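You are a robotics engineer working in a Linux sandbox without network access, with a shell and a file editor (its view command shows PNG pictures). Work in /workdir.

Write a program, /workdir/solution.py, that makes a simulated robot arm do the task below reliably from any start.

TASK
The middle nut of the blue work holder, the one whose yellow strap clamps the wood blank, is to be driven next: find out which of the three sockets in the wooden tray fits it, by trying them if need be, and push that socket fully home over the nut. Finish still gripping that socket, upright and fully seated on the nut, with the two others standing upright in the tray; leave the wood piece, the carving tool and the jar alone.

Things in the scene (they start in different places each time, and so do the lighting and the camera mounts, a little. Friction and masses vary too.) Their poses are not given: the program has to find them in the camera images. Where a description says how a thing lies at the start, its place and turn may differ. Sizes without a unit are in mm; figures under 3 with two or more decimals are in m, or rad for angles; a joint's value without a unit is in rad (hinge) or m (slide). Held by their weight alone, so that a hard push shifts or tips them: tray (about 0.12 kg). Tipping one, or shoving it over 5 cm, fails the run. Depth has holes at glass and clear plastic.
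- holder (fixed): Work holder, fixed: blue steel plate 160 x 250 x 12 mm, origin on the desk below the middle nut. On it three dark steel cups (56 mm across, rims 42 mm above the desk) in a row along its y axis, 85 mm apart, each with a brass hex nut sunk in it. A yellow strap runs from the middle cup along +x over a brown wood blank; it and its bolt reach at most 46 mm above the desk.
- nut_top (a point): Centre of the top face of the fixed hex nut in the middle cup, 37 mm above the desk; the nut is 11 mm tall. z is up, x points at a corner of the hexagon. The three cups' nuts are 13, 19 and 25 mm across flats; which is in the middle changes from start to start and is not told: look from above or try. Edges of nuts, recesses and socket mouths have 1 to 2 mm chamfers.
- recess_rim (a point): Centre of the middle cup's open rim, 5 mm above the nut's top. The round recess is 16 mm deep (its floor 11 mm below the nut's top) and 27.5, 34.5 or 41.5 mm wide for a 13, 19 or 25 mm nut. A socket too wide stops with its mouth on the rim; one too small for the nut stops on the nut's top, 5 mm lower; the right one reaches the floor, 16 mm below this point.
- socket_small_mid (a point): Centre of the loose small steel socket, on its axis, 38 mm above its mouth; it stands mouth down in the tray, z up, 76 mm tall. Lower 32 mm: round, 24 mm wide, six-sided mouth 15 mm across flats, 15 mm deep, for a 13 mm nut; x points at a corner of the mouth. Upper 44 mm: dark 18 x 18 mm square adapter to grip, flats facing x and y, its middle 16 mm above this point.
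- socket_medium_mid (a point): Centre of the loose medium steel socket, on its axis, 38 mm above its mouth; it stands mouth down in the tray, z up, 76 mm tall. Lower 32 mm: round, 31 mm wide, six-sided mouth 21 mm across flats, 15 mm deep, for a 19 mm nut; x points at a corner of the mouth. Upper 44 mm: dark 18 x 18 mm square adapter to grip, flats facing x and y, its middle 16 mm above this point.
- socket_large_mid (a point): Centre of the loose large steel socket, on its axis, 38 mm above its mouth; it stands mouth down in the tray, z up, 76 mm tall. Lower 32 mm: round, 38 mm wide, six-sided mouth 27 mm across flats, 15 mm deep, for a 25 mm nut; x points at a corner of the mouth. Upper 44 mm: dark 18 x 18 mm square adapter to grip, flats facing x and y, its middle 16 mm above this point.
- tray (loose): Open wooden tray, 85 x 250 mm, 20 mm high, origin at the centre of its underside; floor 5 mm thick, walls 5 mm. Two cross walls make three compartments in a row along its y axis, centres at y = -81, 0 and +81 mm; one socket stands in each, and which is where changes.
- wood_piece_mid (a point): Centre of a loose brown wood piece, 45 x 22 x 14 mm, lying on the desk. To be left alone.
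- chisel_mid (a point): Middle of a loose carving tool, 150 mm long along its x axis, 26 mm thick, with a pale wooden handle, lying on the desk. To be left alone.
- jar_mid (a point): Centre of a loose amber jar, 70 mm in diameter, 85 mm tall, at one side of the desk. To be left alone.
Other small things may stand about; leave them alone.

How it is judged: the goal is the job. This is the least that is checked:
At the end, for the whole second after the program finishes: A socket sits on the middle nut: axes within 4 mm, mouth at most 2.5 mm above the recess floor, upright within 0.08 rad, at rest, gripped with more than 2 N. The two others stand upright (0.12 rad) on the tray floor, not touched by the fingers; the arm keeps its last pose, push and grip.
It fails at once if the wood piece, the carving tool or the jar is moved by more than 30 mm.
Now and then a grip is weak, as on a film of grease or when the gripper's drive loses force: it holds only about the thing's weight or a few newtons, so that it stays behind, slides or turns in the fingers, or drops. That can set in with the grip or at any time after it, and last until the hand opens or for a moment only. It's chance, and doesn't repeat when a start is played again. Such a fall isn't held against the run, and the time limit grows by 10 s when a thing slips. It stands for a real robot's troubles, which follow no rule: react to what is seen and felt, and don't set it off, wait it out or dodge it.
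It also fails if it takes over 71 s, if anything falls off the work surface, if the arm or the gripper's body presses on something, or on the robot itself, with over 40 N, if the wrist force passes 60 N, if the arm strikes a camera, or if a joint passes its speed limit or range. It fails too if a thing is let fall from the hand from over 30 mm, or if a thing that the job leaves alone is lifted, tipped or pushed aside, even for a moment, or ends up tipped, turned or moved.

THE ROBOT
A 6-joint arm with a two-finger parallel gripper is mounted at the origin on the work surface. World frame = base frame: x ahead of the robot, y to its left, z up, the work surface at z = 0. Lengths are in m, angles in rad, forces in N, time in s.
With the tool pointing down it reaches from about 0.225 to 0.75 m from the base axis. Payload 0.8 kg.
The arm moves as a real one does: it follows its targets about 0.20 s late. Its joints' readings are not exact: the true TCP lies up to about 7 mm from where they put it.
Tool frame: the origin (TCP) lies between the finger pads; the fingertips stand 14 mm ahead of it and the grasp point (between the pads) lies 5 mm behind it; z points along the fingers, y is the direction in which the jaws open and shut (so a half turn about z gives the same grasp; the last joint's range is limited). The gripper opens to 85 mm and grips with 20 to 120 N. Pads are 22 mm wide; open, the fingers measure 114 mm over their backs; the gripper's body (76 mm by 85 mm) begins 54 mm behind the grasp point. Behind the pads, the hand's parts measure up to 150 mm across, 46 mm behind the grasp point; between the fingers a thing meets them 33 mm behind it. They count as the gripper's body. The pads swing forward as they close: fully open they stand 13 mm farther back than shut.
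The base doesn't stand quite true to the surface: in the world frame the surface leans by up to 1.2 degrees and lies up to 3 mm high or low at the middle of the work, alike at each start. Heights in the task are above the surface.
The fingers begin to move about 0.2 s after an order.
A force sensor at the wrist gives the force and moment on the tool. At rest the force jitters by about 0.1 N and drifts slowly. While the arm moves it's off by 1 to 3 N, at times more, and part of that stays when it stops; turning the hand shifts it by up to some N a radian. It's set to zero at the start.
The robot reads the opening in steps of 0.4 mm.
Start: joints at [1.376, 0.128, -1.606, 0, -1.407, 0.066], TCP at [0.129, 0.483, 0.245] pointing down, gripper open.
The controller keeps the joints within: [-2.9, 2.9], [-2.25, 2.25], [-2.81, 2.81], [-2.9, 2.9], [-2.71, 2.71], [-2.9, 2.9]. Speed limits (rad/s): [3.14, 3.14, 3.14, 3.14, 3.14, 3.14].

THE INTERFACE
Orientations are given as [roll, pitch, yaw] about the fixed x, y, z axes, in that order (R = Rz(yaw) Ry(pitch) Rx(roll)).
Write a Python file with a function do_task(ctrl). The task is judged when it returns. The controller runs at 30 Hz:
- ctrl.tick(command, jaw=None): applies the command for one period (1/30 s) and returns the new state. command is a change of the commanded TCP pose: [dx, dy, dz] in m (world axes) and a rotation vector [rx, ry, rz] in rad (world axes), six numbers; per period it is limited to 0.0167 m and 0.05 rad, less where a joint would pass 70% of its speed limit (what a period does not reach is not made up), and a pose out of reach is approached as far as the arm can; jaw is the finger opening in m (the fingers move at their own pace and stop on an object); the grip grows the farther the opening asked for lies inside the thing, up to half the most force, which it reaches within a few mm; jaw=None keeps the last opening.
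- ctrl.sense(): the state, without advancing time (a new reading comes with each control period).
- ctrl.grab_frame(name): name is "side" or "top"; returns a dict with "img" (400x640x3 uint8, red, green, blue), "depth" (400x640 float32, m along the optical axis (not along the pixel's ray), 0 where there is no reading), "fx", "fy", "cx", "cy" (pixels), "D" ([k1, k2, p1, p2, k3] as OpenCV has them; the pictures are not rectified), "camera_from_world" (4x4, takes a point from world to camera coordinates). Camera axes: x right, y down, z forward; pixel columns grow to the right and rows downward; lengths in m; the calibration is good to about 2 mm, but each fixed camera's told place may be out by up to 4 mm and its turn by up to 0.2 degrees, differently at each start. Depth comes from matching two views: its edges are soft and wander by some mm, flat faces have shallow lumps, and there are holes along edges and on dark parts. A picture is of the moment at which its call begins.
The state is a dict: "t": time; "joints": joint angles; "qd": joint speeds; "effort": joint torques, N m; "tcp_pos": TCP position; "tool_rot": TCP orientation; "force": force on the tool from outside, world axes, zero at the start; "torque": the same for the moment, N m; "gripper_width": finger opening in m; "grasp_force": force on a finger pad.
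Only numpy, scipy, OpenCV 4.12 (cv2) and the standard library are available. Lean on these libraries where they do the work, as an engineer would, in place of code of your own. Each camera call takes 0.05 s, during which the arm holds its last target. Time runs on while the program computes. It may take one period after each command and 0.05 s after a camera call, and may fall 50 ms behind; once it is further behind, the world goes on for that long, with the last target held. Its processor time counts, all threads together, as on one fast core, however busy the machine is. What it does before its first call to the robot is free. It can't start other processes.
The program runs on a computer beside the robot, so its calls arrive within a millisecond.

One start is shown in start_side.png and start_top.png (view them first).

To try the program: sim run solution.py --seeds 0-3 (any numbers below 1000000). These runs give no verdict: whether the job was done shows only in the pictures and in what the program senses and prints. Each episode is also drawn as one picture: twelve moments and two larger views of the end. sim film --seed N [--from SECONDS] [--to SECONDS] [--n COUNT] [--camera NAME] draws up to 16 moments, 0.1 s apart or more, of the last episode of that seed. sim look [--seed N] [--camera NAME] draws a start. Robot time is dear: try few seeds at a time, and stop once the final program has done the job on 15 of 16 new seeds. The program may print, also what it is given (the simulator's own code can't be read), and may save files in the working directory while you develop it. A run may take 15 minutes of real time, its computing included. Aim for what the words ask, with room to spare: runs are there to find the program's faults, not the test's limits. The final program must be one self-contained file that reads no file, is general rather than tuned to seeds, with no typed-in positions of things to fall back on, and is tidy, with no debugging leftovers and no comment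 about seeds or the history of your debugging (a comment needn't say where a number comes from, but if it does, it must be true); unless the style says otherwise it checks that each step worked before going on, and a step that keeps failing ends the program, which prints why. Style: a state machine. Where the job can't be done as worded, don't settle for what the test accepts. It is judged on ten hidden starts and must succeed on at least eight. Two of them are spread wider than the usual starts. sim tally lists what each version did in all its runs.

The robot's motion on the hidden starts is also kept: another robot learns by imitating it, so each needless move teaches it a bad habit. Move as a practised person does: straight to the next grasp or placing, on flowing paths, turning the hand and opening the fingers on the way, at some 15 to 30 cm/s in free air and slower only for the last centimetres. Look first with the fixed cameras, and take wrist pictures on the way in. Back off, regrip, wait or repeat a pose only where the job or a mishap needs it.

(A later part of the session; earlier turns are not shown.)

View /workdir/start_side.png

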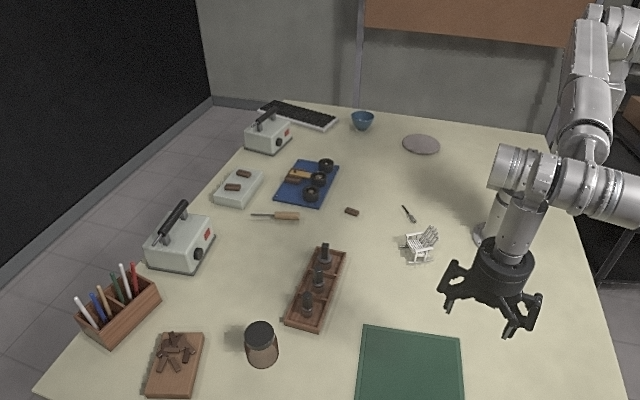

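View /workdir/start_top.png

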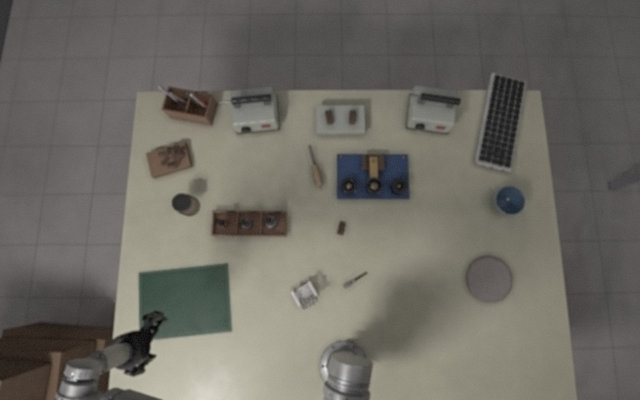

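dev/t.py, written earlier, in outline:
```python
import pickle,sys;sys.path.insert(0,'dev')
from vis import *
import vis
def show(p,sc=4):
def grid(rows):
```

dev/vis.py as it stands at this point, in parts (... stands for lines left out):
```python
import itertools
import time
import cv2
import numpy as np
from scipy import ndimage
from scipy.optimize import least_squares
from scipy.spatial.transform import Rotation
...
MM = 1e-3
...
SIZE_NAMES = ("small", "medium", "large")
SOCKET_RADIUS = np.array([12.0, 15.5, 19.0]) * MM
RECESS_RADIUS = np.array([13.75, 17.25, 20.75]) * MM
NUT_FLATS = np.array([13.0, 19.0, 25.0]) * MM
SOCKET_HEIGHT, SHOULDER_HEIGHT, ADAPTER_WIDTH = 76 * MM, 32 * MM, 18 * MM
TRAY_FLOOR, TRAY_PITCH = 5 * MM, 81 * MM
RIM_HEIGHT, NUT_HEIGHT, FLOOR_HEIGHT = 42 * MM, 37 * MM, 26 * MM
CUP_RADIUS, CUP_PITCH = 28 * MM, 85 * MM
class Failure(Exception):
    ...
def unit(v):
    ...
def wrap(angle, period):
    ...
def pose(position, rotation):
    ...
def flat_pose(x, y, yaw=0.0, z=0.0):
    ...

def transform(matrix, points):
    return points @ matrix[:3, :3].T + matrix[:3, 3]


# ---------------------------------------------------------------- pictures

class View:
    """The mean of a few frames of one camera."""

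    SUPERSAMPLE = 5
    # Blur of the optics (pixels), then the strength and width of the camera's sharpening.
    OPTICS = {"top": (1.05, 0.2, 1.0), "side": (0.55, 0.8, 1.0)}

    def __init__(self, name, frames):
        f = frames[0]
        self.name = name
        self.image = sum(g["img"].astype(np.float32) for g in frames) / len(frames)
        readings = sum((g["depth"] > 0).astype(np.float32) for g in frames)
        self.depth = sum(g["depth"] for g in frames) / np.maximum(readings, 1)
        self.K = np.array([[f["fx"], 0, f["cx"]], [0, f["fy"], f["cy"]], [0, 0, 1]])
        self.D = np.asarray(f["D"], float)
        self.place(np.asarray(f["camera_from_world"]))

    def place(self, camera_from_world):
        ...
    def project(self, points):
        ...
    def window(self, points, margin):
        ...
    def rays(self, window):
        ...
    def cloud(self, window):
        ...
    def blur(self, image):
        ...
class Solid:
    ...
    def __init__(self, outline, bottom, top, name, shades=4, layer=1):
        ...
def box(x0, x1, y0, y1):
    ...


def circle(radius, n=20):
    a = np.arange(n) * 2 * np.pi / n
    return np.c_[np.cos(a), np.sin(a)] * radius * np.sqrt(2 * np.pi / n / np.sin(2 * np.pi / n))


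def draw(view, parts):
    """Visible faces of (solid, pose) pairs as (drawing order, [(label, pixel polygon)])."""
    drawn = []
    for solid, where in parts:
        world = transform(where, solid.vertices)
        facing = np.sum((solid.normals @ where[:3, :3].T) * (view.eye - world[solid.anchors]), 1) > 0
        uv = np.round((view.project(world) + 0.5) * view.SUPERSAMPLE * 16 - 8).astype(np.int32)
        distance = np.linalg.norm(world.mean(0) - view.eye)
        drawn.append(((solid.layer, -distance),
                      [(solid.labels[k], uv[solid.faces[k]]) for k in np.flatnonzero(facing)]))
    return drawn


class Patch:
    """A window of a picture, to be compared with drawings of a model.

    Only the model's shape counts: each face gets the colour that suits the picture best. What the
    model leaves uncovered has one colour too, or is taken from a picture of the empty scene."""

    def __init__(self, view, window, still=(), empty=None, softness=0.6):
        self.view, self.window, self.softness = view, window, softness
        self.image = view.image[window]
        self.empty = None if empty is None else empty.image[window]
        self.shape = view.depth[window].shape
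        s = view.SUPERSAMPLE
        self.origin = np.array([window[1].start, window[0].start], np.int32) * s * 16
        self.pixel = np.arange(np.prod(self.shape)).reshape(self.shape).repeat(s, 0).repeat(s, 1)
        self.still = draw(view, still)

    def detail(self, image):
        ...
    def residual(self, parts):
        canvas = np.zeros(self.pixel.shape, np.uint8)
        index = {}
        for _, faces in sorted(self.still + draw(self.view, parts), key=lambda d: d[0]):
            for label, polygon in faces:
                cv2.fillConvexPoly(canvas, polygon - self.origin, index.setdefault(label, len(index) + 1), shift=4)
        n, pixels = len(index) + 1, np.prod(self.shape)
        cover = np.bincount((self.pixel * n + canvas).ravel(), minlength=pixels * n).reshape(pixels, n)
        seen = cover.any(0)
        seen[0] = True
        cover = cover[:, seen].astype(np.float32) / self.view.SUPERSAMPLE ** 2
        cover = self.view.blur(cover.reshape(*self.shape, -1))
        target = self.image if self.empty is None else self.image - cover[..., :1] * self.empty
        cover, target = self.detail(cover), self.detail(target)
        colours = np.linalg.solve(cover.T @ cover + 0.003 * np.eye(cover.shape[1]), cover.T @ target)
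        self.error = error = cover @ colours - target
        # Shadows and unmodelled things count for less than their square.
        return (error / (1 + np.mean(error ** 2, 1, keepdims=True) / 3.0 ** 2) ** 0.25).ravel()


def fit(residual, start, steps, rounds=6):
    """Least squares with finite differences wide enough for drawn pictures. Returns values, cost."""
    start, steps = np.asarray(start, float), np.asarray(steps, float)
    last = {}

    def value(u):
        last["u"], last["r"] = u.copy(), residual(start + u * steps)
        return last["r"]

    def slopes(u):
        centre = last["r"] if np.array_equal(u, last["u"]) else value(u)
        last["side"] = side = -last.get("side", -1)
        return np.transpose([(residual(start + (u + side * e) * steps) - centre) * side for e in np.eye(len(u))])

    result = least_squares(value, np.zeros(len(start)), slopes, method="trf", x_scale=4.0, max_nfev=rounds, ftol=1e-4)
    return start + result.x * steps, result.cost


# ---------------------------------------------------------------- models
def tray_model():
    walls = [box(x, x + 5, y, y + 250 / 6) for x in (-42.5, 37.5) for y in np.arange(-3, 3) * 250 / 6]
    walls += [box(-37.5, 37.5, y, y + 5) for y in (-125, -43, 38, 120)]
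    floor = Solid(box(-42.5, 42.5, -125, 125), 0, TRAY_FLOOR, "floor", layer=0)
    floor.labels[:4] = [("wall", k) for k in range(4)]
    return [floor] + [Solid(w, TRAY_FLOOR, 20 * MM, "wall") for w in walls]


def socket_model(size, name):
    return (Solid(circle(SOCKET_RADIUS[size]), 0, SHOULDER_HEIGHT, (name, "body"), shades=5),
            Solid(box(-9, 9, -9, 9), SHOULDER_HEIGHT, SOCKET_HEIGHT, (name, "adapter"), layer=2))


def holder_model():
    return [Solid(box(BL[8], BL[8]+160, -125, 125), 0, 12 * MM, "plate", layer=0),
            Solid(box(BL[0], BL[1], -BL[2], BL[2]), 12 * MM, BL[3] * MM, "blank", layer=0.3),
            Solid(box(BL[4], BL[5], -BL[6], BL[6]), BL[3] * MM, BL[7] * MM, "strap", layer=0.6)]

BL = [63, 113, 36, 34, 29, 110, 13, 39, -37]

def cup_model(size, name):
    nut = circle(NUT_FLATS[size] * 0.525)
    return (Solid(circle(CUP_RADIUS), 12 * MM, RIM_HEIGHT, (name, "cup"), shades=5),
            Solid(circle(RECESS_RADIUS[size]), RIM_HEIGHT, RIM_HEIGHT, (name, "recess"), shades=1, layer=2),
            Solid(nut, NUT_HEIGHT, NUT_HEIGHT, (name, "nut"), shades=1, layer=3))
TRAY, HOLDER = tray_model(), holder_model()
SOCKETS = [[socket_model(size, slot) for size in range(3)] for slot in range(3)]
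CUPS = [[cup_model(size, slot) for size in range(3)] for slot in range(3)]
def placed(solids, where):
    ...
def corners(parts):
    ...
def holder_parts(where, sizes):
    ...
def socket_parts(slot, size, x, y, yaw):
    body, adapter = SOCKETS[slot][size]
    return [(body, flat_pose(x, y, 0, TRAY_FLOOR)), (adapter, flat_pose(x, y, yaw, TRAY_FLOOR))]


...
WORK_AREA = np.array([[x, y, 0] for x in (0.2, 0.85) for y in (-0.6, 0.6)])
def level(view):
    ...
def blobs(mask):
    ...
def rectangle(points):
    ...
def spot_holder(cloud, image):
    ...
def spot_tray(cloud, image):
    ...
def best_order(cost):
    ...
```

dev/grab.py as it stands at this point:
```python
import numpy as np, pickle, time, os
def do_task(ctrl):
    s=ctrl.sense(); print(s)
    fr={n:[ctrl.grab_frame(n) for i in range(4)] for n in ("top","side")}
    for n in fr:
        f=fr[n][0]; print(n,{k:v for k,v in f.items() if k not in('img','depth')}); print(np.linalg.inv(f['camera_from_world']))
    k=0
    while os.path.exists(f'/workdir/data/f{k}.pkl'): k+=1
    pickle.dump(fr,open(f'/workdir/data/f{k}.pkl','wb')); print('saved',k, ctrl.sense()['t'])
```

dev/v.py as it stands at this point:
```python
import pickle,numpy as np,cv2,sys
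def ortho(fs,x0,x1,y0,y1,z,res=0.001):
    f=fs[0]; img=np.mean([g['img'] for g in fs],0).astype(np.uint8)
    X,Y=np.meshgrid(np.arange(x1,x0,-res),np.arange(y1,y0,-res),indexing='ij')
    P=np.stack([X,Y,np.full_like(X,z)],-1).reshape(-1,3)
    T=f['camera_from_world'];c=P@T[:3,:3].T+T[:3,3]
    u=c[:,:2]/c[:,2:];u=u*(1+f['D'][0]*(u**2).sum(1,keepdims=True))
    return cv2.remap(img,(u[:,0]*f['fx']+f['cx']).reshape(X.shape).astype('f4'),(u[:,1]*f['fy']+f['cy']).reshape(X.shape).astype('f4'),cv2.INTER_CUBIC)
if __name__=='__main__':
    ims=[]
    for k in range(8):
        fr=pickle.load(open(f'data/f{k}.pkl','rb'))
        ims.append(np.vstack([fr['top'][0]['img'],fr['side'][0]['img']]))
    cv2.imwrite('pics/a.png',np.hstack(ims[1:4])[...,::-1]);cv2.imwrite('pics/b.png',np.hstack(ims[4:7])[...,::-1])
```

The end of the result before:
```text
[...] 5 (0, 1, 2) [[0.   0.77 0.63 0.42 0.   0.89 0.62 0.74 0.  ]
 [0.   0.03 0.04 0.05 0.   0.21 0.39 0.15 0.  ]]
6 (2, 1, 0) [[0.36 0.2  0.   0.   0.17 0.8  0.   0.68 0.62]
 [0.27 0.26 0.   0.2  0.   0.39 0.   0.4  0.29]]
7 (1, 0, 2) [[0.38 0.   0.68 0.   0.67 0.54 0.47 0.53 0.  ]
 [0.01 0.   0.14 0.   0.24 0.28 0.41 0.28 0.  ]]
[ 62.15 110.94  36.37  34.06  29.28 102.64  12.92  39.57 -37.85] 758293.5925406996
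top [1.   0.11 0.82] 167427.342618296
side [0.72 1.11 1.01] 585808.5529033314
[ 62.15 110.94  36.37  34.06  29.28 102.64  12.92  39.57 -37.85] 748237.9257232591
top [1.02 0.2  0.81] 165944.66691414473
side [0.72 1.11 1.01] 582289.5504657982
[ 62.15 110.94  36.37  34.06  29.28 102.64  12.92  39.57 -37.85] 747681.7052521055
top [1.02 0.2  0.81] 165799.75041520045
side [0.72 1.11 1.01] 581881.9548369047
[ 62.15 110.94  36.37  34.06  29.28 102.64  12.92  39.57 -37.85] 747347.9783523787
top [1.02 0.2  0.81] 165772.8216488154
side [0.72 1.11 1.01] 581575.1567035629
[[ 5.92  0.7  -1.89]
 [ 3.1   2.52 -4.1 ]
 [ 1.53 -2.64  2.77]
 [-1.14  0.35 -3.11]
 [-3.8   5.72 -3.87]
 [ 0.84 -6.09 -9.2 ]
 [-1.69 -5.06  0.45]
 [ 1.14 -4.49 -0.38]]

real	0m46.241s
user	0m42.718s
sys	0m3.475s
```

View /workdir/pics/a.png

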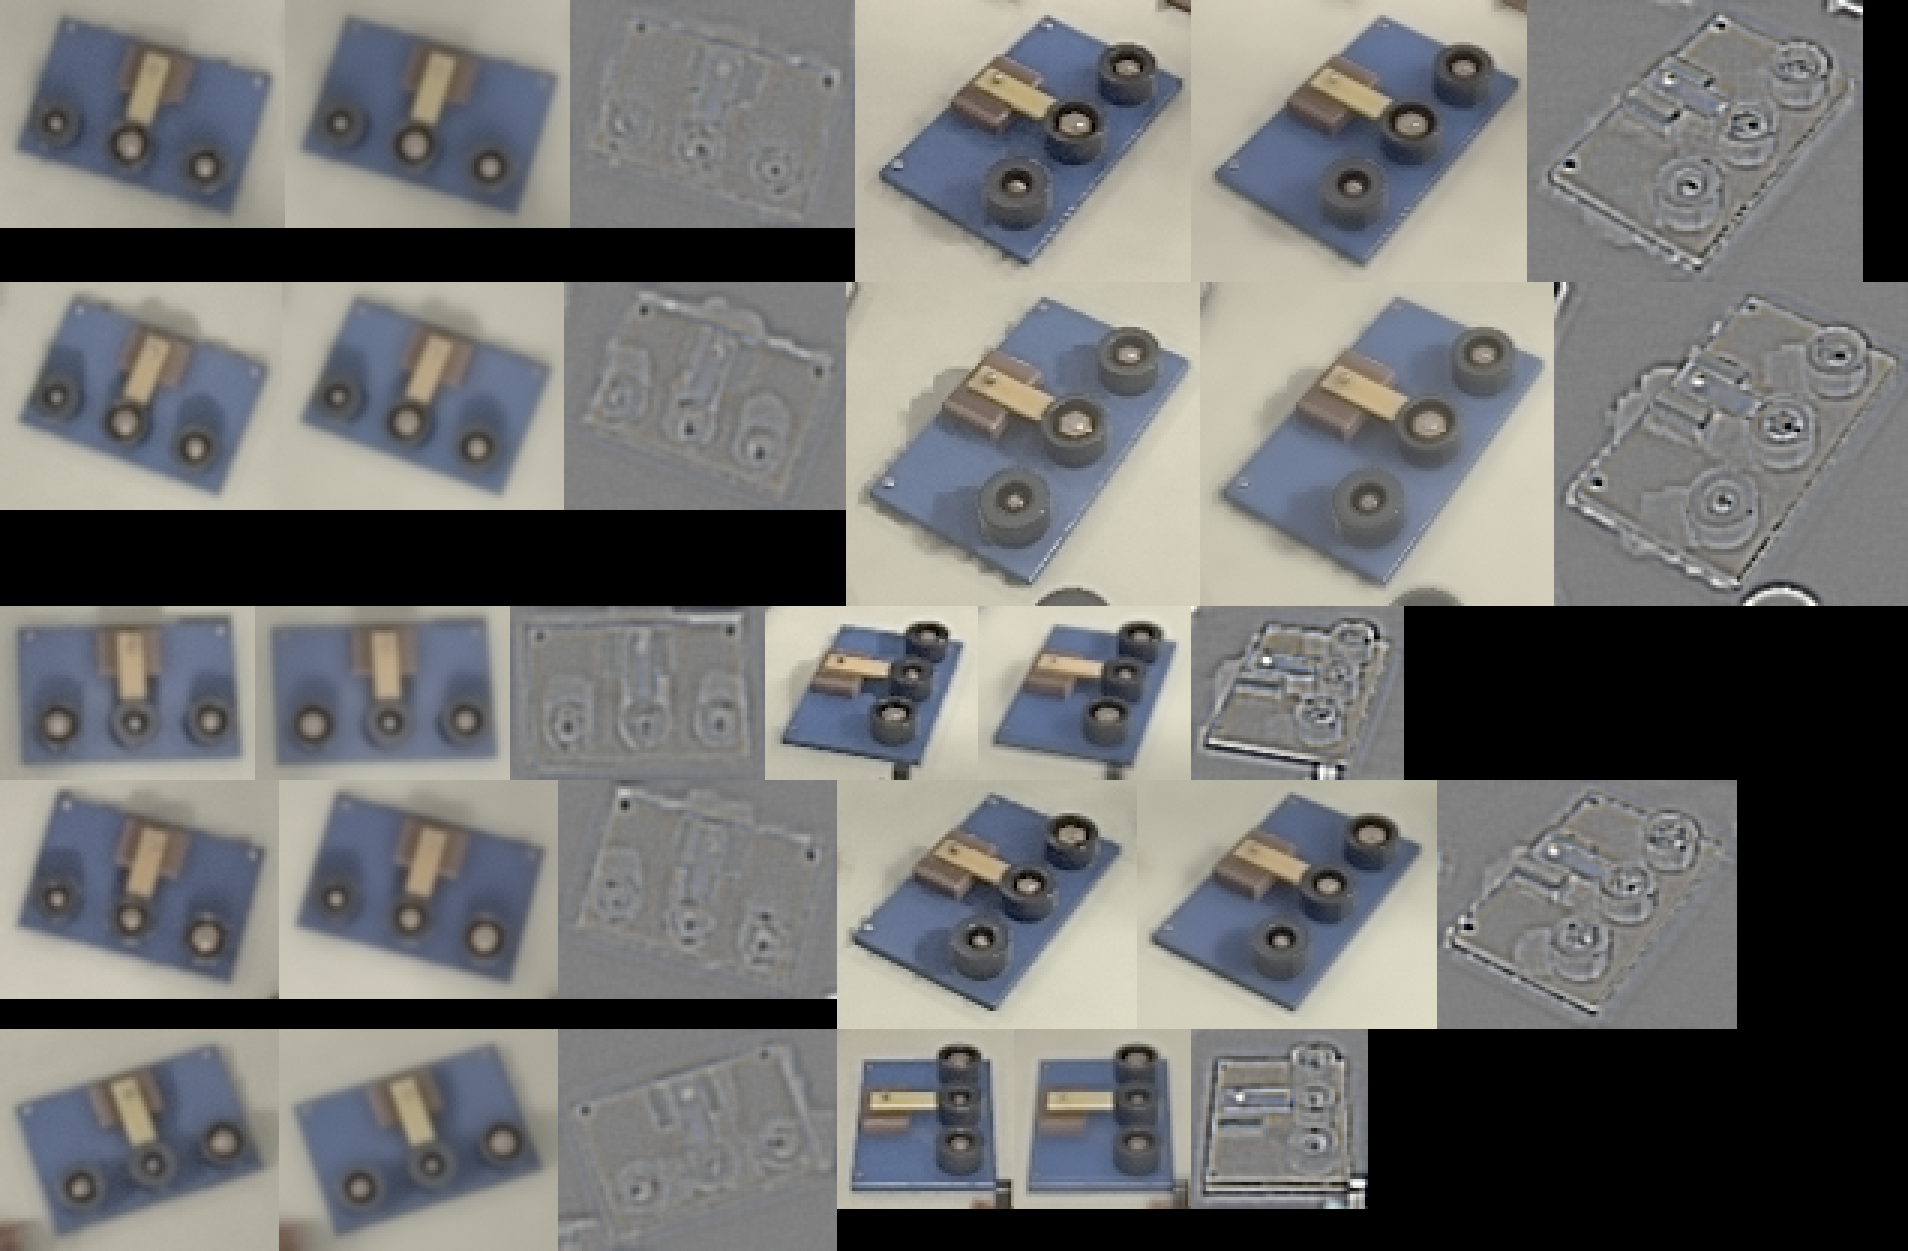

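```bash
cd /workdir; export OPENBLAS_NUM_THREADS=1; python3 - <<'E'
s=open('dev/vis.py').read()
a=s.index("    last = {}\n");b=s.index("    return start + result.x")
s=s[:a]+'''
    def value(u):
        return residual(start + u * steps)

    def slopes(u):
        return np.transpose([value(u + e) - value(u - e) for e in np.eye(len(u)) / 2])

    result = least_squares(value, np.zeros(len(start)), slopes, x_scale=4.0, max_nfev=rounds, ftol=1e-3, tr_solver="exact")
'''+s[b:]
s=s.replace("BL = [63, 113, 36, 34, 29, 110, 13, 39, -37]","BL = [62, 111, 36, 34, 29, 103, 13, 39.5, -38]")
s=s.replace('"top": (1.05, 0.2, 1.0), "side": (0.55, 0.8, 1.0)','"top": (1.0, 0.0, 1.0), "side": (0.7, 1.1, 1.0)')
s=s.replace("Solid(box(-9, 9, -9, 9), SH","Solid(box(-AW[0], AW[0], -AW[0], AW[0]), SH").replace("def socket_model","AW=[9]\ndef socket_model")
open('dev/vis.py','w').write(s)
E
cat > dev/s.py <<'E'
import pickle,sys;sys.path.insert(0,'dev')
from vis import *
import vis
from t import show,grid
def run(k):
    fr=pickle.load(open(f'data/f{k}.pkl','rb'));t=time.time()
    V=[View(n,fr[n]) for n in('top','side')];[level(v) for v in V];w=V[0].window(WORK_AREA,0);cl=V[0].cloud(w)
    tr,S=spot_tray(cl,V[0].image[w]);T=[]
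    socks=lambda S,sz,Y,skip=None:[q for i in range(3) if i!=skip for q in socket_parts(i,sz[i],*S[i],Y[i])]
    sz=[1,1,1];Y=[0.3]*3;x=tr
    for v in V:
        p=Patch(v,v.window(corners(placed(TRAY,flat_pose(*tr))),5),socks(S,sz,Y),softness=1.5)
        f=lambda x:p.residual(placed(TRAY,flat_pose(*x)))
        x,c=fit(f,x,[3*MM,3*MM,.03],4);p.softness=.6;x,c=fit(f,x,[1.5*MM,1.5*MM,.015],3);T.append(x)
    print(k,'tray',(T[1]-T[0])*1000,time.time()-t)
    sh=[np.zeros(2),(T[1]-T[0])[:2]]
    def patches(i,soft,m=2): return [Patch(v,v.window(corners(socket_parts(i,2,*(S[i]+d),0)),m),placed(TRAY,flat_pose(*x))+socks(S+d,sz,Y,i),softness=soft) for v,x,d in zip(V,T,sh)]
    cost=np.zeros((3,3));S0=S.copy();best={}
    for i in range(3):
        P=patches(i,1.,3);S[i],c=fit(lambda x:np.concatenate([p.residual(socket_parts(i,1,*(x+d),.3)) for p,d in zip(P,sh)]),S[i],[2*MM]*2,4)
    for i in range(3):
        P=patches(i,.6)
        for z in range(3):
            best[i,z],cost[i,z]=fit(lambda x:np.concatenate([p.residual(socket_parts(i,z,*(x+d),.3)) for p,d in zip(P,sh)]),S[i],[1.5*MM]*2,3)
    sz=best_order(np.log(cost))[0];S=np.array([best[i,sz[i]] for i in range(3)])
    print(sz,np.log(cost/cost.min(1,keepdims=True)).ravel(),((S-S0)*1000).ravel(),time.time()-t)
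    r=[]
    for i in range(3):
        P=patches(i,.5,1);A=np.radians(np.arange(0,90,7.5));C=np.zeros((2,12));X=np.zeros((2,12,2))
        for j,(p,d) in enumerate(zip(P,sh)):
            x=S[i]+d
            for n,a in enumerate(A):
                X[j,n],C[j,n]=fit(lambda x:p.residual(socket_parts(i,sz[i],*x,a)),x,[1.2*MM]*2,4)
        L=np.log(C/C.min(1,keepdims=True));n=np.argmin(L.sum(0));Y[i]=A[n]
        print('  ',i,np.degrees(A[n]),np.degrees(A[L.argmin(1)]),(L*100).astype(int)[0],(L*100).astype(int)[1],(X[:,n]-S[i]-sh).ravel()*1000)
        for j in(0,1): P[j].residual(socket_parts(i,sz[i],*X[j,n],A[n]));r.append(show(P[j],6))
    return r
rows=[run(k) for k in range(8)]
cv2.imwrite('pics/a.png',grid(rows))
E
python3 dev/s.py
```

View /workdir/pics/a.png

```text
0 tray [-4.38 -2.58 -3.74] 0.5995252132415771
(0, 2, 1) [0.   0.14 0.15 0.1  0.01 0.   0.03 0.   0.06] [-1.01  0.99 -1.84 -0.66  0.97 -2.71] 1.0369718074798584
   0 14.999999999999998 [75. 15.] [10 18 26 30 33 33 31 23 12  4  0  0] [18 11  0 19 38 49 57 62 63 58 51 33] [ 0.92 -1.1  -0.94  0.28]
   1 29.999999999999996 [22.5 30. ] [16  9  4  0  0  4  7  9 17 20 20 20] [ 8  4  2  1  0  4  6  8  9 10 11 11] [-0.15 -0.46  0.8   0.12]
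   2 37.5 [45.  37.5] [4 3 3 3 1 0 0 1 0 3 1 2] [2 2 1 1 1 0 3 4 7 7 4 2] [0.62 1.41 0.11 0.25]
1 tray [-3.5  -2.12 11.29] 0.7696323394775391
(0, 1, 2) [0.   0.01 0.05 0.   0.01 0.06 0.13 0.01 0.  ] [1.98 1.51 2.32 0.86 1.36 0.89] 1.3375866413116455
   0 0.0 [67.5 30. ] [17 23 23 25 24 19 12  2  1  0  5 11] [ 2  2 36  4  0 17 25 35 36 35 29 16] [0.   0.   1.15 1.54]
   1 7.499999999999999 [15.   7.5] [3 2 0 0 1 2 5 4 3 3 5 5] [ 6  0  8  4  2  7 11 12 18 16 15 10] [ 0.81 -0.43  2.47  0.57]
   2 82.5 [75.  82.5] [3 6 7 8 8 8 7 7 3 3 0 0] [ 4  7 12 10 11 12 13 14 12  8  3  0] [-1.61 -1.65 -0.4  -0.52]
2 tray [-2.26  4.03  7.06] 0.7714285850524902
(1, 0, 2) [0.07 0.   0.04 0.   0.1  0.14 0.25 0.08 0.  ] [2.02 1.63 1.41 0.4  0.48 0.33] 1.1513512134552002
   0 14.999999999999998 [82.5  7.5] [21 18 17 15 11  9  8  9  8  9  6  0] [ 1  0  0 14 25 34 38 38 38 36 29 23] [-0.16  0.43 -0.04  0.2 ]
   1 0.0 [0. 0.] [0 3 4 7 9 7 6 5 3 3 0 0] [ 0  1  6 11 15 18 20 20 19 15  9  5] [-0.98  0.02 -0.02 -0.17]
   2 14.999999999999998 [30. 15.] [11  3  0  2  0  2  5  7 11 10  9  8] [ 7  1  0  1  5  8 12 14 14 14 13 11] [ 0.97  1.98  0.18 -0.49]
3 tray [ 0.82 -1.66  2.75] 0.725644588470459
(1, 2, 0) [0.14 0.   0.06 0.01 0.   0.03 0.   0.07 0.12] [-2.1   1.25  2.17 -1.48  1.33  1.99] 1.1651837825775146
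   0 14.999999999999998 [75. 15.] [ 9 13 16 15 14  7 21 13  4  0  0  4] [22  4  0 12 25 40 51 56 55 53 47 34] [-0.04 -0.07 -0.24 -0.15]
   1 45.0 [45. 30.] [13 13 16 17 13  4  0  2  4  5  9  9] [11  7  6  2  0  0  1  6  9 12 12 16] [-0.63 -2.33 -0.78 -0.96]
   2 22.5 [82.5 22.5] [ 0  5 12 15 19 20 19 18 17 16  4  0] [28 17  3  0  8 23 32 35 35 37 33 29] [ 0.37 -0.7   0.29 -0.16]
4 tray [ 3.21 -2.75 -0.66] 0.8345565795898438
(0, 2, 1) [0.   0.05 0.06 0.2  0.07 0.   0.04 0.   0.09] [ 4.85  0.15  0.62  1.2   0.53 -0.44] 1.3830618858337402
   0 14.999999999999998 [15. 15.] [31  8  0  2  4 10 19 23 26 31 32 32] [13  5  0  4 12 20 27 29 29 27 22 18] [ 0.89  1.49 -0.03 -0.06]
   1 14.999999999999998 [30. 15.] [4 3 1 0 0 3 3 4 4 5 4 5] [14  2  0  3  8 19 23 25 26 24 22 19] [ 0.18  0.65  0.15 -1.1 ]
   2 52.50000000000001 [52.5 45. ] [24 22 22 21 21 19 19  0 12 17 23 25] [3 7 8 7 4 1 0 1 1 3 4 2] [-0.86  2.25  1.26 -0.93]
5 tray [-2.09  3.8   4.03] 0.8315830230712891
(0, 1, 2) [0.   0.07 0.01 0.   0.   0.29 0.13 0.04 0.  ] [0.57 0.16 1.26 2.68 1.7  0.62] 1.3066093921661377
   0 14.999999999999998 [22.5 15. ] [32 28  3  0  6 17 24 32 35 36 35 34] [38 19  0 12 34 45 52 55 56 56 54 49] [-2.39 -0.88  0.    0.  ]
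   1 14.999999999999998 [ 7.5 15. ] [ 2  0  2 11 14 15 15 13 13 10  8  3] [16  3  0 17 26 32 34 35 36 35 34 28] [ 0.   -0.05  0.27 -0.49]
   2 67.5 [67.5 75. ] [4 4 6 5 5 4 2 1 0 0 1 2] [ 0  2  6 12 12  8  5  3  3  0  0  0] [-1.75  0.14 -0.47 -0.37]
6 tray [  0.04 -11.65  -9.72] 0.715315580368042
(2, 0, 1) [0.06 0.   0.02 0.   0.02 0.05 0.   0.   0.04] [ 2.83 -0.82  1.03  5.11  1.63 -0.89] 1.2688932418823242
   0 0.0 [15.  82.5] [3 0 0 0 0 2 4 7 9 8 8 3] [ 0  8 33 31 38 38 38 37 31 21  7  0] [-0.01  0.48  0.9  -0.03]
   1 45.0 [22.5 52.5] [ 3  2  0  0  3  3  1 11 11 12 10  7] [5 6 4 4 4 3 1 0 2 1 4 3] [ 2.57 -2.02 -0.42  2.79]
   2 29.999999999999996 [30. 30.] [24 16 10  3  0  4  9 12 12 24 25 26] [4 2 2 0 0 1 2 2 1 1 1 3] [ 0.66 -1.63  1.52  1.87]
7 tray [-0.98  4.53  2.88] 0.6893901824951172
(0, 2, 1) [0.   0.1  0.11 0.16 0.05 0.   0.21 0.   0.22] [ 0.    4.43  0.98 -1.21  2.41  2.59] 1.2303791046142578
   0 14.999999999999998 [30. 15.] [4 0 1 1 0 5 7 9 7 7 6 5] [33 13  0 18 39 51 56 58 59 58 54 47] [ 1.94 -1.86 -0.   -0.02]
   1 75.0 [82.5 75. ] [2 6 6 8 9 9 9 8 7 2 0 0] [ 8 14 19 17 13 12 11 10  8  3  0  2] [ 0.87 -0.47  0.23 -0.59]
   2 14.999999999999998 [15.   7.5] [12  5  0  0  3 13 26 30 27 25 23 18] [14  0  3 26 34 36 37 38 40 40 38 30] [-1.9  -1.4   0.01  0.02]
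```

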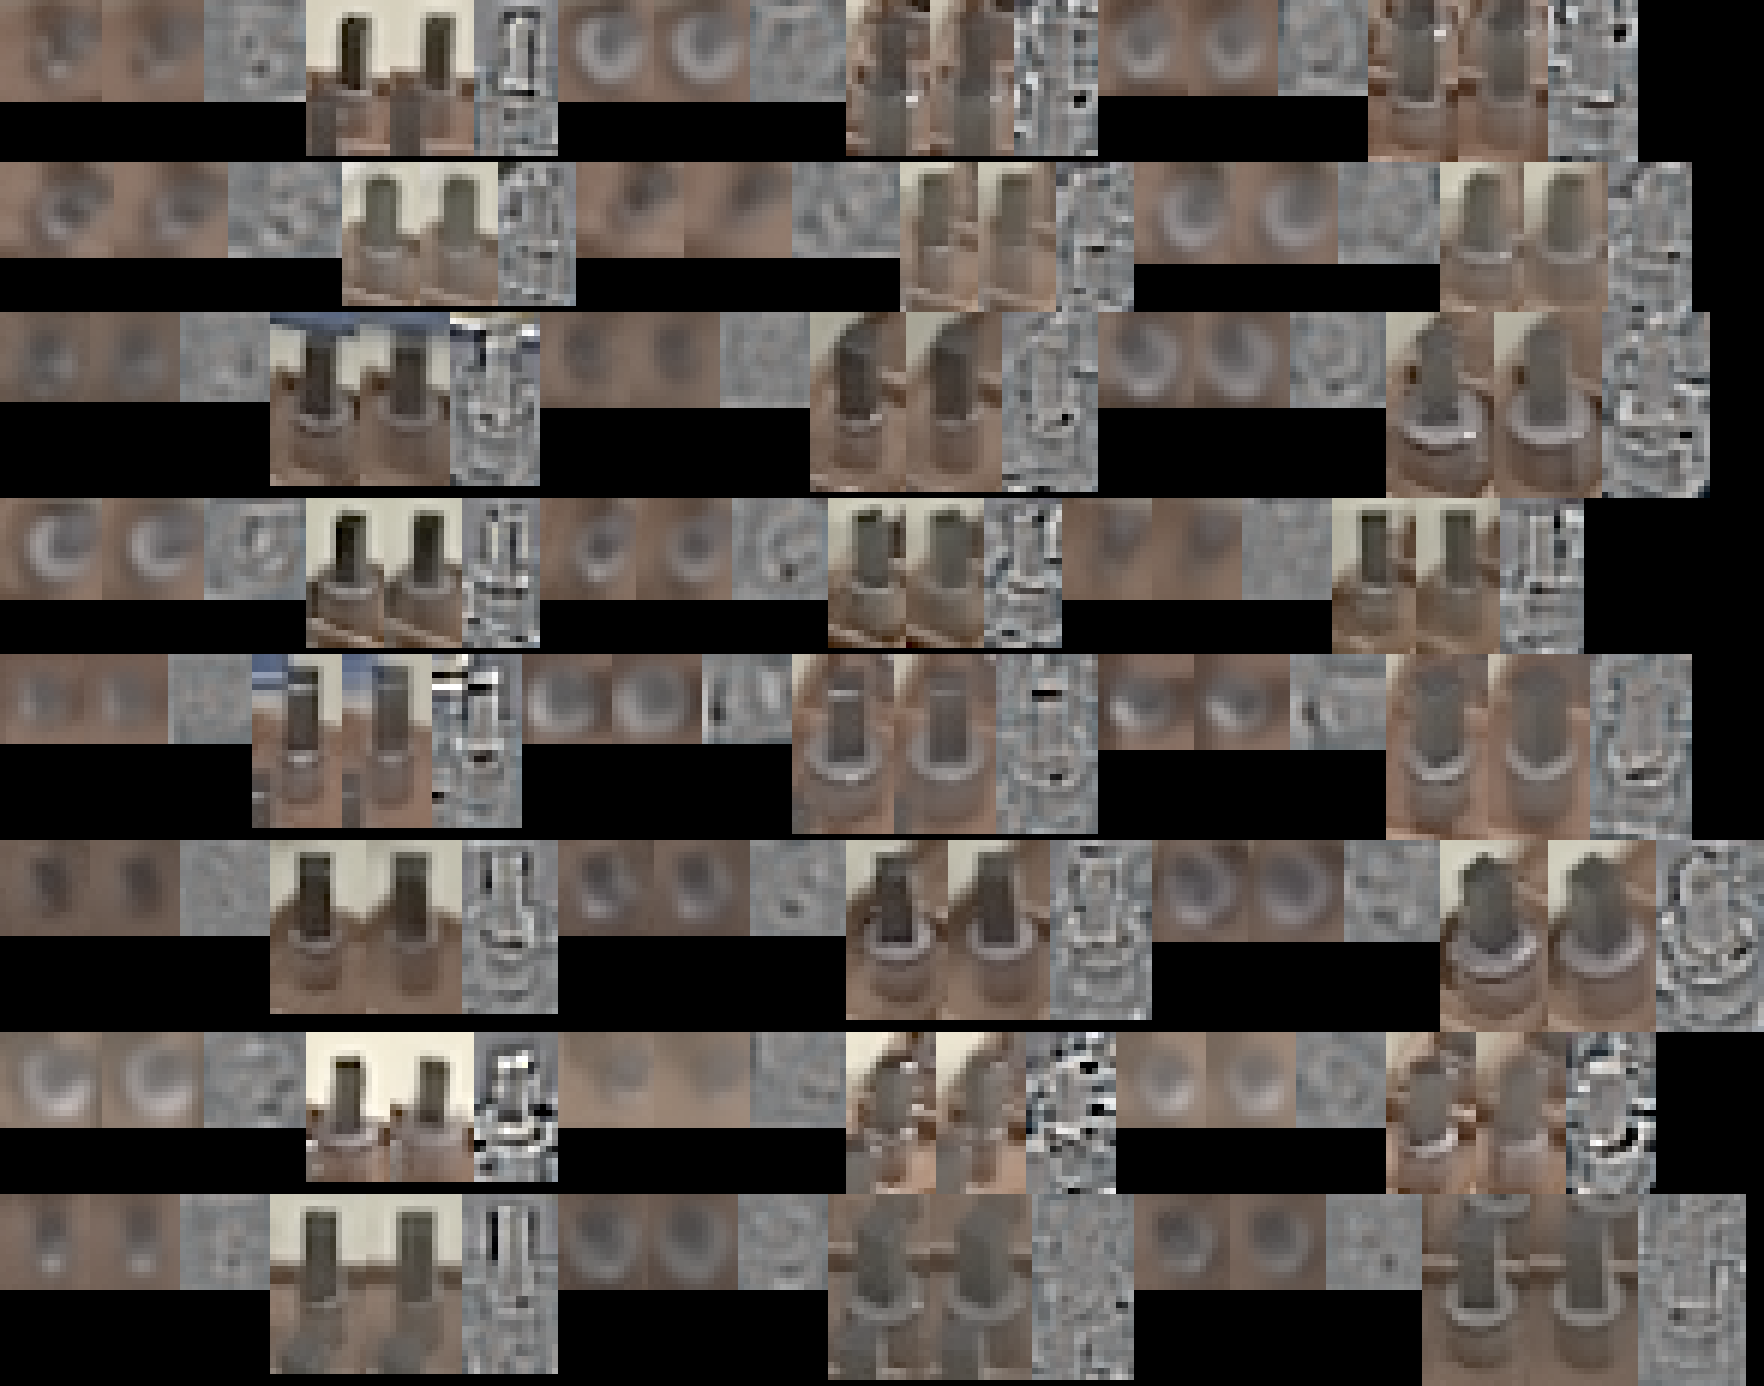

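```bash
cd /workdir; export OPENBLAS_NUM_THREADS=1; python3 - <<'E'
s=open('dev/vis.py').read()
s=s.replace("    SUPERSAMPLE = 5\n","").replace("def draw(view, parts):","def draw(view, parts, fineness):").replace("view.SUPERSAMPLE * 16","fineness * 16")
s=s.replace("softness=0.6):","softness=0.6, fineness=5):").replace("s = view.SUPERSAMPLE","s = self.fineness = fineness").replace("draw(view, still)","draw(view, still, s)").replace("draw(self.view, parts)","draw(self.view, parts, self.fineness)").replace("self.view.SUPERSAMPLE","self.fineness")
s=s.replace("        readings =","        self.image = 100 * (self.image / 100) ** GAM[0] / GAM[0]\n        readings =").replace("class View:","GAM=[1.0]\nclass View:")
a=s.index("AW=[9]");b=s.index("def holder_model")
s=s[:a]+'''SD=[8.5,0,32,76,1.0]
def socket_model(size, name):
    w,dr,sh,top,bev=SD
    return (Solid(circle(SOCKET_RADIUS[size]+dr*MM), 0, sh*MM, (name, "body"), shades=5),
            Solid(circle(SOCKET_RADIUS[size]+(dr-bev)*MM), sh*MM, sh*MM, (name, "shoulder"), shades=1,layer=1.5),
            Solid(box(-w, w, -w, w), sh*MM, top*MM, (name, "adapter"), layer=2))


'''+s[b:]
s=s.replace("body, adapter = SOC","body, shoulder, adapter = SOC").replace("return [(body, flat_pose(x, y, 0, TRAY_FLOOR)),","return [(body, flat_pose(x, y, 0, TRAY_FLOOR)), (shoulder, flat_pose(x, y, 0, TRAY_FLOOR)),")
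open('dev/vis.py','w').write(s)
E
cat > dev/s2.py <<'E'
import pickle,sys;sys.path.insert(0,'dev')
from vis import *
import vis
from t import show,grid
GT=[(0,2,1),(1,0,2),(1,0,2),(2,1,0),(0,2,1),(0,1,2),(2,0,1),(0,2,1)]
g=float(sys.argv[1]);D=[]
for k in range(8):
    fr=pickle.load(open(f'data/f{k}.pkl','rb'));vis.GAM[0]=1
    V=[View(n,fr[n]) for n in('top','side')];[level(v) for v in V];w=V[0].window(WORK_AREA,0);cl=V[0].cloud(w)
    tr,S=spot_tray(cl,V[0].image[w]);T=[];vis.GAM[0]=g
    for v in V: v.image=View(v.name,fr[v.name]).image
    socks=lambda S,sz,Y,skip=None:[q for i in range(3) if i!=skip for q in socket_parts(i,sz[i],*S[i],Y[i])]
    sz=GT[k];Y=[0.5]*3;x=tr
    for v in V:
        p=Patch(v,v.window(corners(placed(TRAY,flat_pose(*tr))),5),socks(S,sz,Y),softness=1.5)
        f=lambda x:p.residual(placed(TRAY,flat_pose(*x)))
        x,c=fit(f,x,[3*MM,3*MM,.03],5);p.softness=.6;x,c=fit(f,x,[1.5*MM,1.5*MM,.015],4);T.append(x)
    sh=[np.zeros(2),(T[1]-T[0])[:2]]
    def patches(i,soft,m=2): return [Patch(v,v.window(corners(socket_parts(i,2,*(S[i]+d),0)),m),placed(TRAY,flat_pose(*x))+socks(S+d,sz,Y,i),softness=soft,fineness=10) for v,x,d in zip(V,T,sh)]
    for i in range(3):
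        P=patches(i,1.,3);S[i],c=fit(lambda x:np.concatenate([p.residual(socket_parts(i,sz[i],*(x+d),.5)) for p,d in zip(P,sh)]),S[i],[2*MM]*2,5)
    for i in range(3): D.append(dict(k=k,i=i,z=sz[i],P=patches(i,.5,1),X=[S[i]+d for d in sh],a=0))
A=np.radians(np.arange(0,90,7.5))
def scan(pr):
  for d in D:
    C=np.zeros((2,12));X=np.zeros((2,12,2))
    for j,p in enumerate(d['P']):
        for n,a in enumerate(A): X[j,n],C[j,n]=fit(lambda x:p.residual(socket_parts(d['i'],d['z'],*x,a)),d['X'][j],[1*MM]*2,4)
    L=np.log(C/C.min(1,keepdims=True));n=np.argmin(L.sum(0));d['a']=A[n];d['X']=X[:,n]
    if pr: print(d['k'],d['i'],round(np.degrees(A[n])),np.degrees(A[L.argmin(1)]),(L*100).astype(int)[0],(L*100).astype(int)[1])
def allres(J=(0,1)): return np.concatenate([d['P'][j].residual(socket_parts(d['i'],d['z'],*d['X'][j],d['a'])) for d in D for j in J])
def setd(b,J=(0,1)):
    vis.SD[:]=b;vis.SOCKETS[:]=[[socket_model(z,i) for z in range(3)] for i in range(3)];return allres(J)
for it in range(3):
    scan(it==2);b,c=fit(setd,list(vis.SD),[.5,.6,1,1,.6],8);setd(b)
    for j,n in enumerate(('top','side')):
        def so(o): View.OPTICS[n]=tuple(abs(o));return allres((j,))
        o,c=fit(so,View.OPTICS[n],[.03]*3,6);so(o)
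    print(g,b,View.OPTICS,[np.mean([np.log(np.sum(d['P'][j].error**2)/np.sum(d['P'][j].detail(d['P'][j].image)**2)) for d in D]) for j in(0,1)])
for j in(0,1): print(fit(lambda x:setd(x,(j,)),b,[.5,.6,1,1,.6],8))
setd(b)
cv2.imwrite(f'pics/g{g}.png',grid([[show(d['P'][j],6) for d in D[3*k:3*k+3] for j in(0,1)] for k in range(8)]))
E
for g in 1.0 1.6 2.2; do python3 dev/s2.py $g > /tmp/g$g.txt & done; wait; cat /tmp/g1.0.txt /tmp/g1.6.txt /tmp/g2.2.txt
```

```text
1.0 [ 8.32 -0.24 31.98 75.97  0.66] {'top': (np.float64(0.925), np.float64(0.0), np.float64(1.0)), 'side': (np.float64(0.6984556113877297), np.float64(1.438182588470597), np.float64(0.9564681529486876))} [np.float64(-0.9982919120567774), np.float64(-1.3330433362299898)]
1.0 [ 8.32 -0.24 31.98 75.97  0.66] {'top': (np.float64(0.9175000000000001), np.float64(0.0), np.float64(1.0)), 'side': (np.float64(0.69864531709621), np.float64(1.7832077194231273), np.float64(0.8558969854600831))} [np.float64(-1.0455730906869354), np.float64(-1.365857722665198)]
0 0 0 [75.  0.] [ 9 21 26 32 33 33 35 23 14  6  0  2] [ 0  6 14 31 47 61 69 71 70 60 43 15]
0 1 30 [30.  37.5] [19 14  7  1  0  3  9 14 16 16 20 21] [11  9  7  7  2  0  1  8 11 12 14 13]
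0 2 38 [30.  37.5] [3 2 0 0 0 0 0 2 7 6 6 4] [3 3 3 1 1 0 1 3 3 4 3 2]
1 0 82 [60.  37.5] [2 2 3 4 4 7 7 4 0 0 0 2] [16 29 48 21 10  0  5 10 10 11  6  3]
1 1 22 [37.5  7.5] [12  9  5  1  0  0  4  4  3  5  8 12] [ 3  0  1  0  2  9 10 11 12 10  9  6]
1 2 75 [75. 75.] [0 0 2 2 2 2 4 6 1 0 0 0] [ 2  7 13 11 11  8  7  6  5  2  0  0]
2 0 7 [45.   7.5] [7 6 3 2 1 0 0 0 2 1 2 1] [ 1  0  4 15 28 36 40 41 41 38 32 19]
2 1 82 [75.  0.] [0 0 0 3 6 4 5 3 1 0 0 0] [ 0  1 10 13 13 17 18 17 16 12  7  0]
2 2 15 [ 0. 15.] [0 0 0 1 3 3 5 7 7 6 5 1] [ 6  1  0  3  5  7 11 14 15 15 14 11]
3 0 0 [75.   7.5] [ 2  5  7  8  9  9 17 11  5  0  0  1] [ 0  0 21 13 17 31 45 50 51 46 36 14]
3 1 45 [45. 30.] [23 21 14 10  4  0  0  1  4  6 11 16] [10  6  3  3  0  1  1  4  6  7  8  9]
3 2 22 [ 7.5 22.5] [ 0  0  4  5  8  7  9 11 13 19 10  2] [28 14  3  0  9 25 38 43 44 44 44 40]
4 0 15 [15. 15.] [20  7  0  1  3  9 15 19 19 12 12 18] [15  5  0  5 11 24 30 33 32 30 27 21]
4 1 22 [37.5 22.5] [1 0 0 0 1 0 0 0 0 0 0 1] [11  2  2  0  3 12 20 22 22 21 19 17]
4 2 53 [52.5 52.5] [35 34 38 41 41 38 37  0  3 10 20 28] [10 12 15 15 11  3  0  0  1  2  3  6]
5 0 15 [22.5 15. ] [22 18  2  0  3 11 20 26 29 32 32 25] [56 29  0 21 49 66 74 83 83 84 79 69]
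5 1 15 [ 0. 15.] [ 0  0  5 14 19 20 20 18 19 14 10  3] [22  6  0 12 28 38 43 46 46 45 42 35]
5 2 68 [45.  67.5] [8 8 7 4 3 3 0 2 3 5 6 7] [11 18 25 31 31 23 15  9  3  0  0  5]
6 0 0 [22.5  0. ] [0 0 0 0 0 0 2 5 6 7 5 1] [ 0  7 19 16 14 20 25 26 26 20 10  3]
6 1 7 [37.5  7.5] [ 4  4  1  3  4  0 10 15 17  8 13  9] [0 0 4 7 8 7 8 7 5 3 1 3]
6 2 30 [30. 60.] [30 25 16  6  0  3  9 14 29 33 35 33] [3 3 3 2 2 1 1 2 0 0 2 3]
7 0 15 [15. 15.] [ 6  4  0  0  0  1  4  7  9 10 10  9] [59 28  0 35 64 80 88 93 95 94 89 78]
7 1 75 [82.5 75. ] [1 2 5 8 9 9 7 5 2 0 0 0] [11 18 22 21 17 13 10  8  5  1  0  4]
7 2 7 [22.5  7.5] [ 5  2  0  0  2  9 22 24 23 21 18 12] [ 9  0  7 28 34 40 39 38 39 40 35 24]
1.0 [ 8.32 -0.24 31.98 75.97  0.66] {'top': (np.float64(0.925), np.float64(0.0), np.float64(1.0)), 'side': (np.float64(0.7014183323488866), np.float64(1.9026701961271346), np.float64(0.8448957561581854))} [np.float64(-1.0669598455950542), np.float64(-1.3756137095564986)]
(array([ 8.2 , -0.83, 31.38, 76.15,  0.35]), np.float64(37239.78088039804))
(array([ 8.32, -0.24, 31.98, 75.97,  0.66]), np.float64(183628.93239174614))
1.6 [ 8.32 -0.47 31.91 76.13  0.36] {'top': (np.float64(0.925), np.float64(0.0), np.float64(1.0)), 'side': (np.float64(0.7089412370724817), np.float64(1.9702840818629075), np.float64(0.8029411877016279))} [np.float64(-1.0350067793483053), np.float64(-1.3798220747514331)]
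1.6 [ 8.32 -0.47 31.91 76.13  0.36] {'top': (np.float64(0.9175000000000001), np.float64(0.0), np.float64(1.0)), 'side': (np.float64(0.7105308790444989), np.float64(2.0900934907005957), np.float64(0.7963701457473836))} [np.float64(-1.0938209016592941), np.float64(-1.4034138470370638)]
0 0 0 [82.5  0. ] [ 8 20 25 29 33 35 35 25 14  5  0  0] [ 0 14 39 32 50 68 83 89 89 81 67 34]
0 1 30 [30.  37.5] [24 14  8  2  0  5 12 18 17 22 22 24] [7 5 4 3 0 0 1 4 7 7 9 9]
0 2 45 [37.5 45. ] [5 7 5 3 1 0 0 0 4 6 5 7] [2 3 3 3 1 0 0 1 1 2 1 2]
1 0 45 [60. 45.] [13 14 15 13  9  5  1  0  0  0  5  8] [23 36 50 31 20  2  0  4  5  5  3  9]
1 1 30 [37.5  7.5] [6 6 6 2 0 0 4 4 4 4 4 6] [1 0 1 0 0 5 6 7 8 7 4 2]
1 2 82 [82.5 75. ] [ 0  2  3  4  4  6  9 11  5  1  1  0] [ 4  8 13 12 10  6  4  5  4  2  0  0]
2 0 15 [30.   7.5] [9 7 2 0 0 0 2 4 5 6 5 5] [ 7  0  4 10 22 33 38 40 40 38 33 23]
2 1 82 [75.  0.] [1 2 3 4 5 4 5 3 2 1 0 0] [ 0  3 13 13 13 17 15 14 14  9  3  0]
2 2 15 [45. 15.] [6 4 4 2 1 0 0 3 6 6 7 8] [ 4  1  0  2  4  6 10 12 13 13 12 10]
3 0 0 [75.  0.] [ 3  7 10 11 13 14 25 16  8  1  0  1] [ 0 19 42 34 18 29 48 57 60 56 44 20]
3 1 45 [45. 30.] [24 22 19 13  7  2  0  4  7 10 14 18] [8 8 6 3 0 0 0 1 3 6 6 7]
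3 2 15 [ 0. 15.] [ 0  1  4  4  6  7  9 11 12 17 10  3] [23  9  0  0  7 22 31 35 39 40 40 33]
4 0 15 [15. 15.] [21  6  0  1  6 13 19 22 23 17 18 22] [14  3  0  7 12 23 30 32 32 30 27 21]
4 1 22 [15.  22.5] [0 0 0 0 2 4 5 6 6 4 3 2] [ 7  1  2  0  2 10 17 18 19 17 16 14]
4 2 53 [52.5 52.5] [44 47 50 53 52 50 48  0  4 17 26 37] [11 15 18 17 12  5  1  0  0  2  4  6]
5 0 15 [22.5 15. ] [19 14  0  0  4 12 20 26 28 28 28 21] [65 37  0 19 54 75 88 96 96 97 91 80]
5 1 15 [ 0. 15.] [ 0  2  8 20 22 22 20 20 19 15 10  3] [24  7  0 10 26 39 45 49 50 48 45 37]
5 2 68 [45.  67.5] [4 4 3 1 0 0 0 0 1 1 2 4] [14 22 31 38 38 26 19 11  5  0  1  7]
6 0 0 [30.  82.5] [ 3  2  1  0  0  1  5  8 10 10  8  5] [ 1  7 15 15 14 17 20 25 22 15  5  0]
6 1 15 [15. 15.] [ 1  0  0  1  2  0 10 15 12 15  3  5] [1 0 0 5 4 3 6 6 5 4 2 2]
6 2 38 [37.5 60. ] [27 21 16  7  0  0  3 10 20 28 29 30] [2 2 3 3 2 1 1 0 0 1 2 2]
7 0 15 [30. 15.] [ 6  5  1  0  0  1  4  7  9 10 10  8] [ 74  38   0  39  75  95 107 114 116 114 107  94]
7 1 75 [82.5 75. ] [ 0  3  7  9 11 10  8  6  4  2  1  0] [10 17 22 21 16 12  9  6  3  0  0  3]
7 2 7 [67.5  7.5] [8 8 6 3 3 1 1 0 1 0 2 4] [ 9  0  5 30 35 42 43 41 42 42 38 26]
1.6 [ 8.32 -0.47 31.91 76.13  0.36] {'top': (np.float64(0.9231250000000001), np.float64(0.0), np.float64(1.0)), 'side': (np.float64(0.7088005506486239), np.float64(2.080746947954508), np.float64(0.8080976301305735))} [np.float64(-1.1065635306948025), np.float64(-1.411105275936834)]
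(array([ 8.32, -0.47, 31.91, 76.13,  0.36]), np.float64(25224.186061056684))
(array([ 8.32, -0.47, 31.91, 76.13,  0.36]), np.float64(152470.57349815365))
2.2 [ 8.5 -0.  32.  76.   1. ] {'top': (np.float64(0.955), np.float64(0.0), np.float64(1.0)), 'side': (np.float64(0.6806929305041358), np.float64(1.3095096655699971), np.float64(1.021998780273035))} [np.float64(-1.0180752552799273), np.float64(-1.3281901882193583)]
2.2 [ 8.5  -0.   32.   76.01  1.  ] {'top': (np.float64(0.9624999999999999), np.float64(0.0), np.float64(1.0)), 'side': (np.float64(0.6721244143568043), np.float64(1.331836233635151), np.float64(1.0347378214198952))} [np.float64(-1.0917562883952951), np.float64(-1.3484526925869036)]
0 0 0 [75.  0.] [11 25 31 34 36 36 37 24 13  4  0  1] [ 0 11 44 25 37 56 76 85 87 81 63 37]
0 1 30 [30.  37.5] [22 16  7  0  0  4 11 19 13 15 20 23] [4 4 3 2 1 0 0 2 4 4 5 5]
0 2 30 [30. 45.] [12  5  2  0  0  0  4 10 10 17 16 14] [0 3 3 2 0 0 0 0 1 1 1 2]
1 0 45 [52.5 45. ] [14 15 14 11  7  3  1  0  1  4  8 12] [23 34 54 33 19  3  0  3  7  7  5 10]
1 1 30 [30.  0.] [1 1 0 0 0 0 6 5 3 2 1 1] [0 2 3 1 1 2 2 3 4 3 2 0]
1 2 82 [ 0. 75.] [ 0  2  5  8  9 11 13 16  8  4  1  0] [ 4  6 11 11 10  7  5  5  4  2  0  1]
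2 0 15 [60.   7.5] [7 7 2 0 1 1 2 3 0 3 5 6] [10  0  3  6 21 29 36 39 39 37 32 23]
2 1 82 [75.  82.5] [0 1 1 3 4 3 3 2 0 0 0 0] [ 1  4 12 13 13 16 14 14 14 10  4  0]
2 2 15 [45. 15.] [4 5 5 4 2 1 0 0 2 4 4 3] [ 4  1  0  2  4  6  8 10 11 11 10  9]
3 0 0 [75.  0.] [ 3  7 12 15 17 19 33 20 10  2  0  0] [ 0 20 43 34 14 21 42 53 58 56 43 21]
3 1 45 [45. 45.] [19 21 19 13  6  1  0  1  5  9 14 15] [ 8 11 10  9  4  3  0  1  2  5  7  7]
3 2 22 [ 0.  22.5] [ 0  2  6  7  9 11 11 13 14 18 11  3] [24 10  2  0  6 19 32 40 44 40 40 33]
4 0 15 [22.5 15. ] [19  5  0  0  5 12 20 23 20  8  4  8] [10  2  0  8 11 23 29 33 33 32 26 20]
4 1 22 [15.  22.5] [0 0 0 0 2 3 4 5 4 3 2 1] [ 5  0  3  0  1  8 14 15 15 15 14 13]
4 2 53 [52.5 52.5] [53 59 63 67 69 66 62  0 12 20 34 42] [10 13 16 16 11  5  0  0  1  2  3  4]
5 0 15 [22.5 15. ] [14 11  0  0  5 12 21 27 29 29 26 19] [59 32  0 14 47 70 84 92 95 94 89 76]
5 1 15 [ 0. 15.] [ 0  3  8 18 16 15 14 13 11  7  4  1] [21  6  0  9 25 39 46 51 52 50 45 35]
5 2 75 [82.5 67.5] [0 2 0 0 0 0 4 3 5 5 4 0] [12 19 28 37 37 25 17  9  3  0  1  7]
6 0 0 [15.  82.5] [ 4  0  0  2  5  7 13 16 19 17 15 10] [ 1  7 16 19 16 16 17 19 20 14  6  0]
6 1 75 [ 7.5 75. ] [ 0  0  0  2  2  1 12 15 11  9  3  2] [4 4 3 4 5 5 5 3 2 1 0 2]
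6 2 38 [37.5 67.5] [42 36 28 15  2  0 10 15 26 51 49 47] [ 2  5 10 10 10 10  7  4  3  0  0  0]
7 0 15 [30. 15.] [6 5 2 0 0 0 2 4 6 7 7 7] [ 75  39   0  34  73  96 111 119 121 119 111  97]
7 1 75 [82.5 75. ] [ 0  3  5  8 10  9  6  5  2  1  0  0] [ 9 15 20 19 14 10  7  4  2  0  0  3]
7 2 7 [60.   7.5] [5 5 5 4 3 2 1 0 0 1 2 4] [10  0  6 34 39 45 45 45 46 46 41 27]
2.2 [ 8.5  -0.   32.   76.01  1.  ] {'top': (np.float64(0.9624999999999999), np.float64(0.0), np.float64(1.0)), 'side': (np.float64(0.6633802477566536), np.float64(1.3286825534274134), np.float64(1.034231729292055))} [np.float64(-1.1028713774061694), np.float64(-1.3632591665159781)]
(array([ 8.5 , -0.  , 32.  , 76.01,  1.  ]), np.float64(18183.046127162816))
(array([ 8.5 , -0.  , 32.  , 76.01,  1.  ]), np.float64(141913.6397937034))
```

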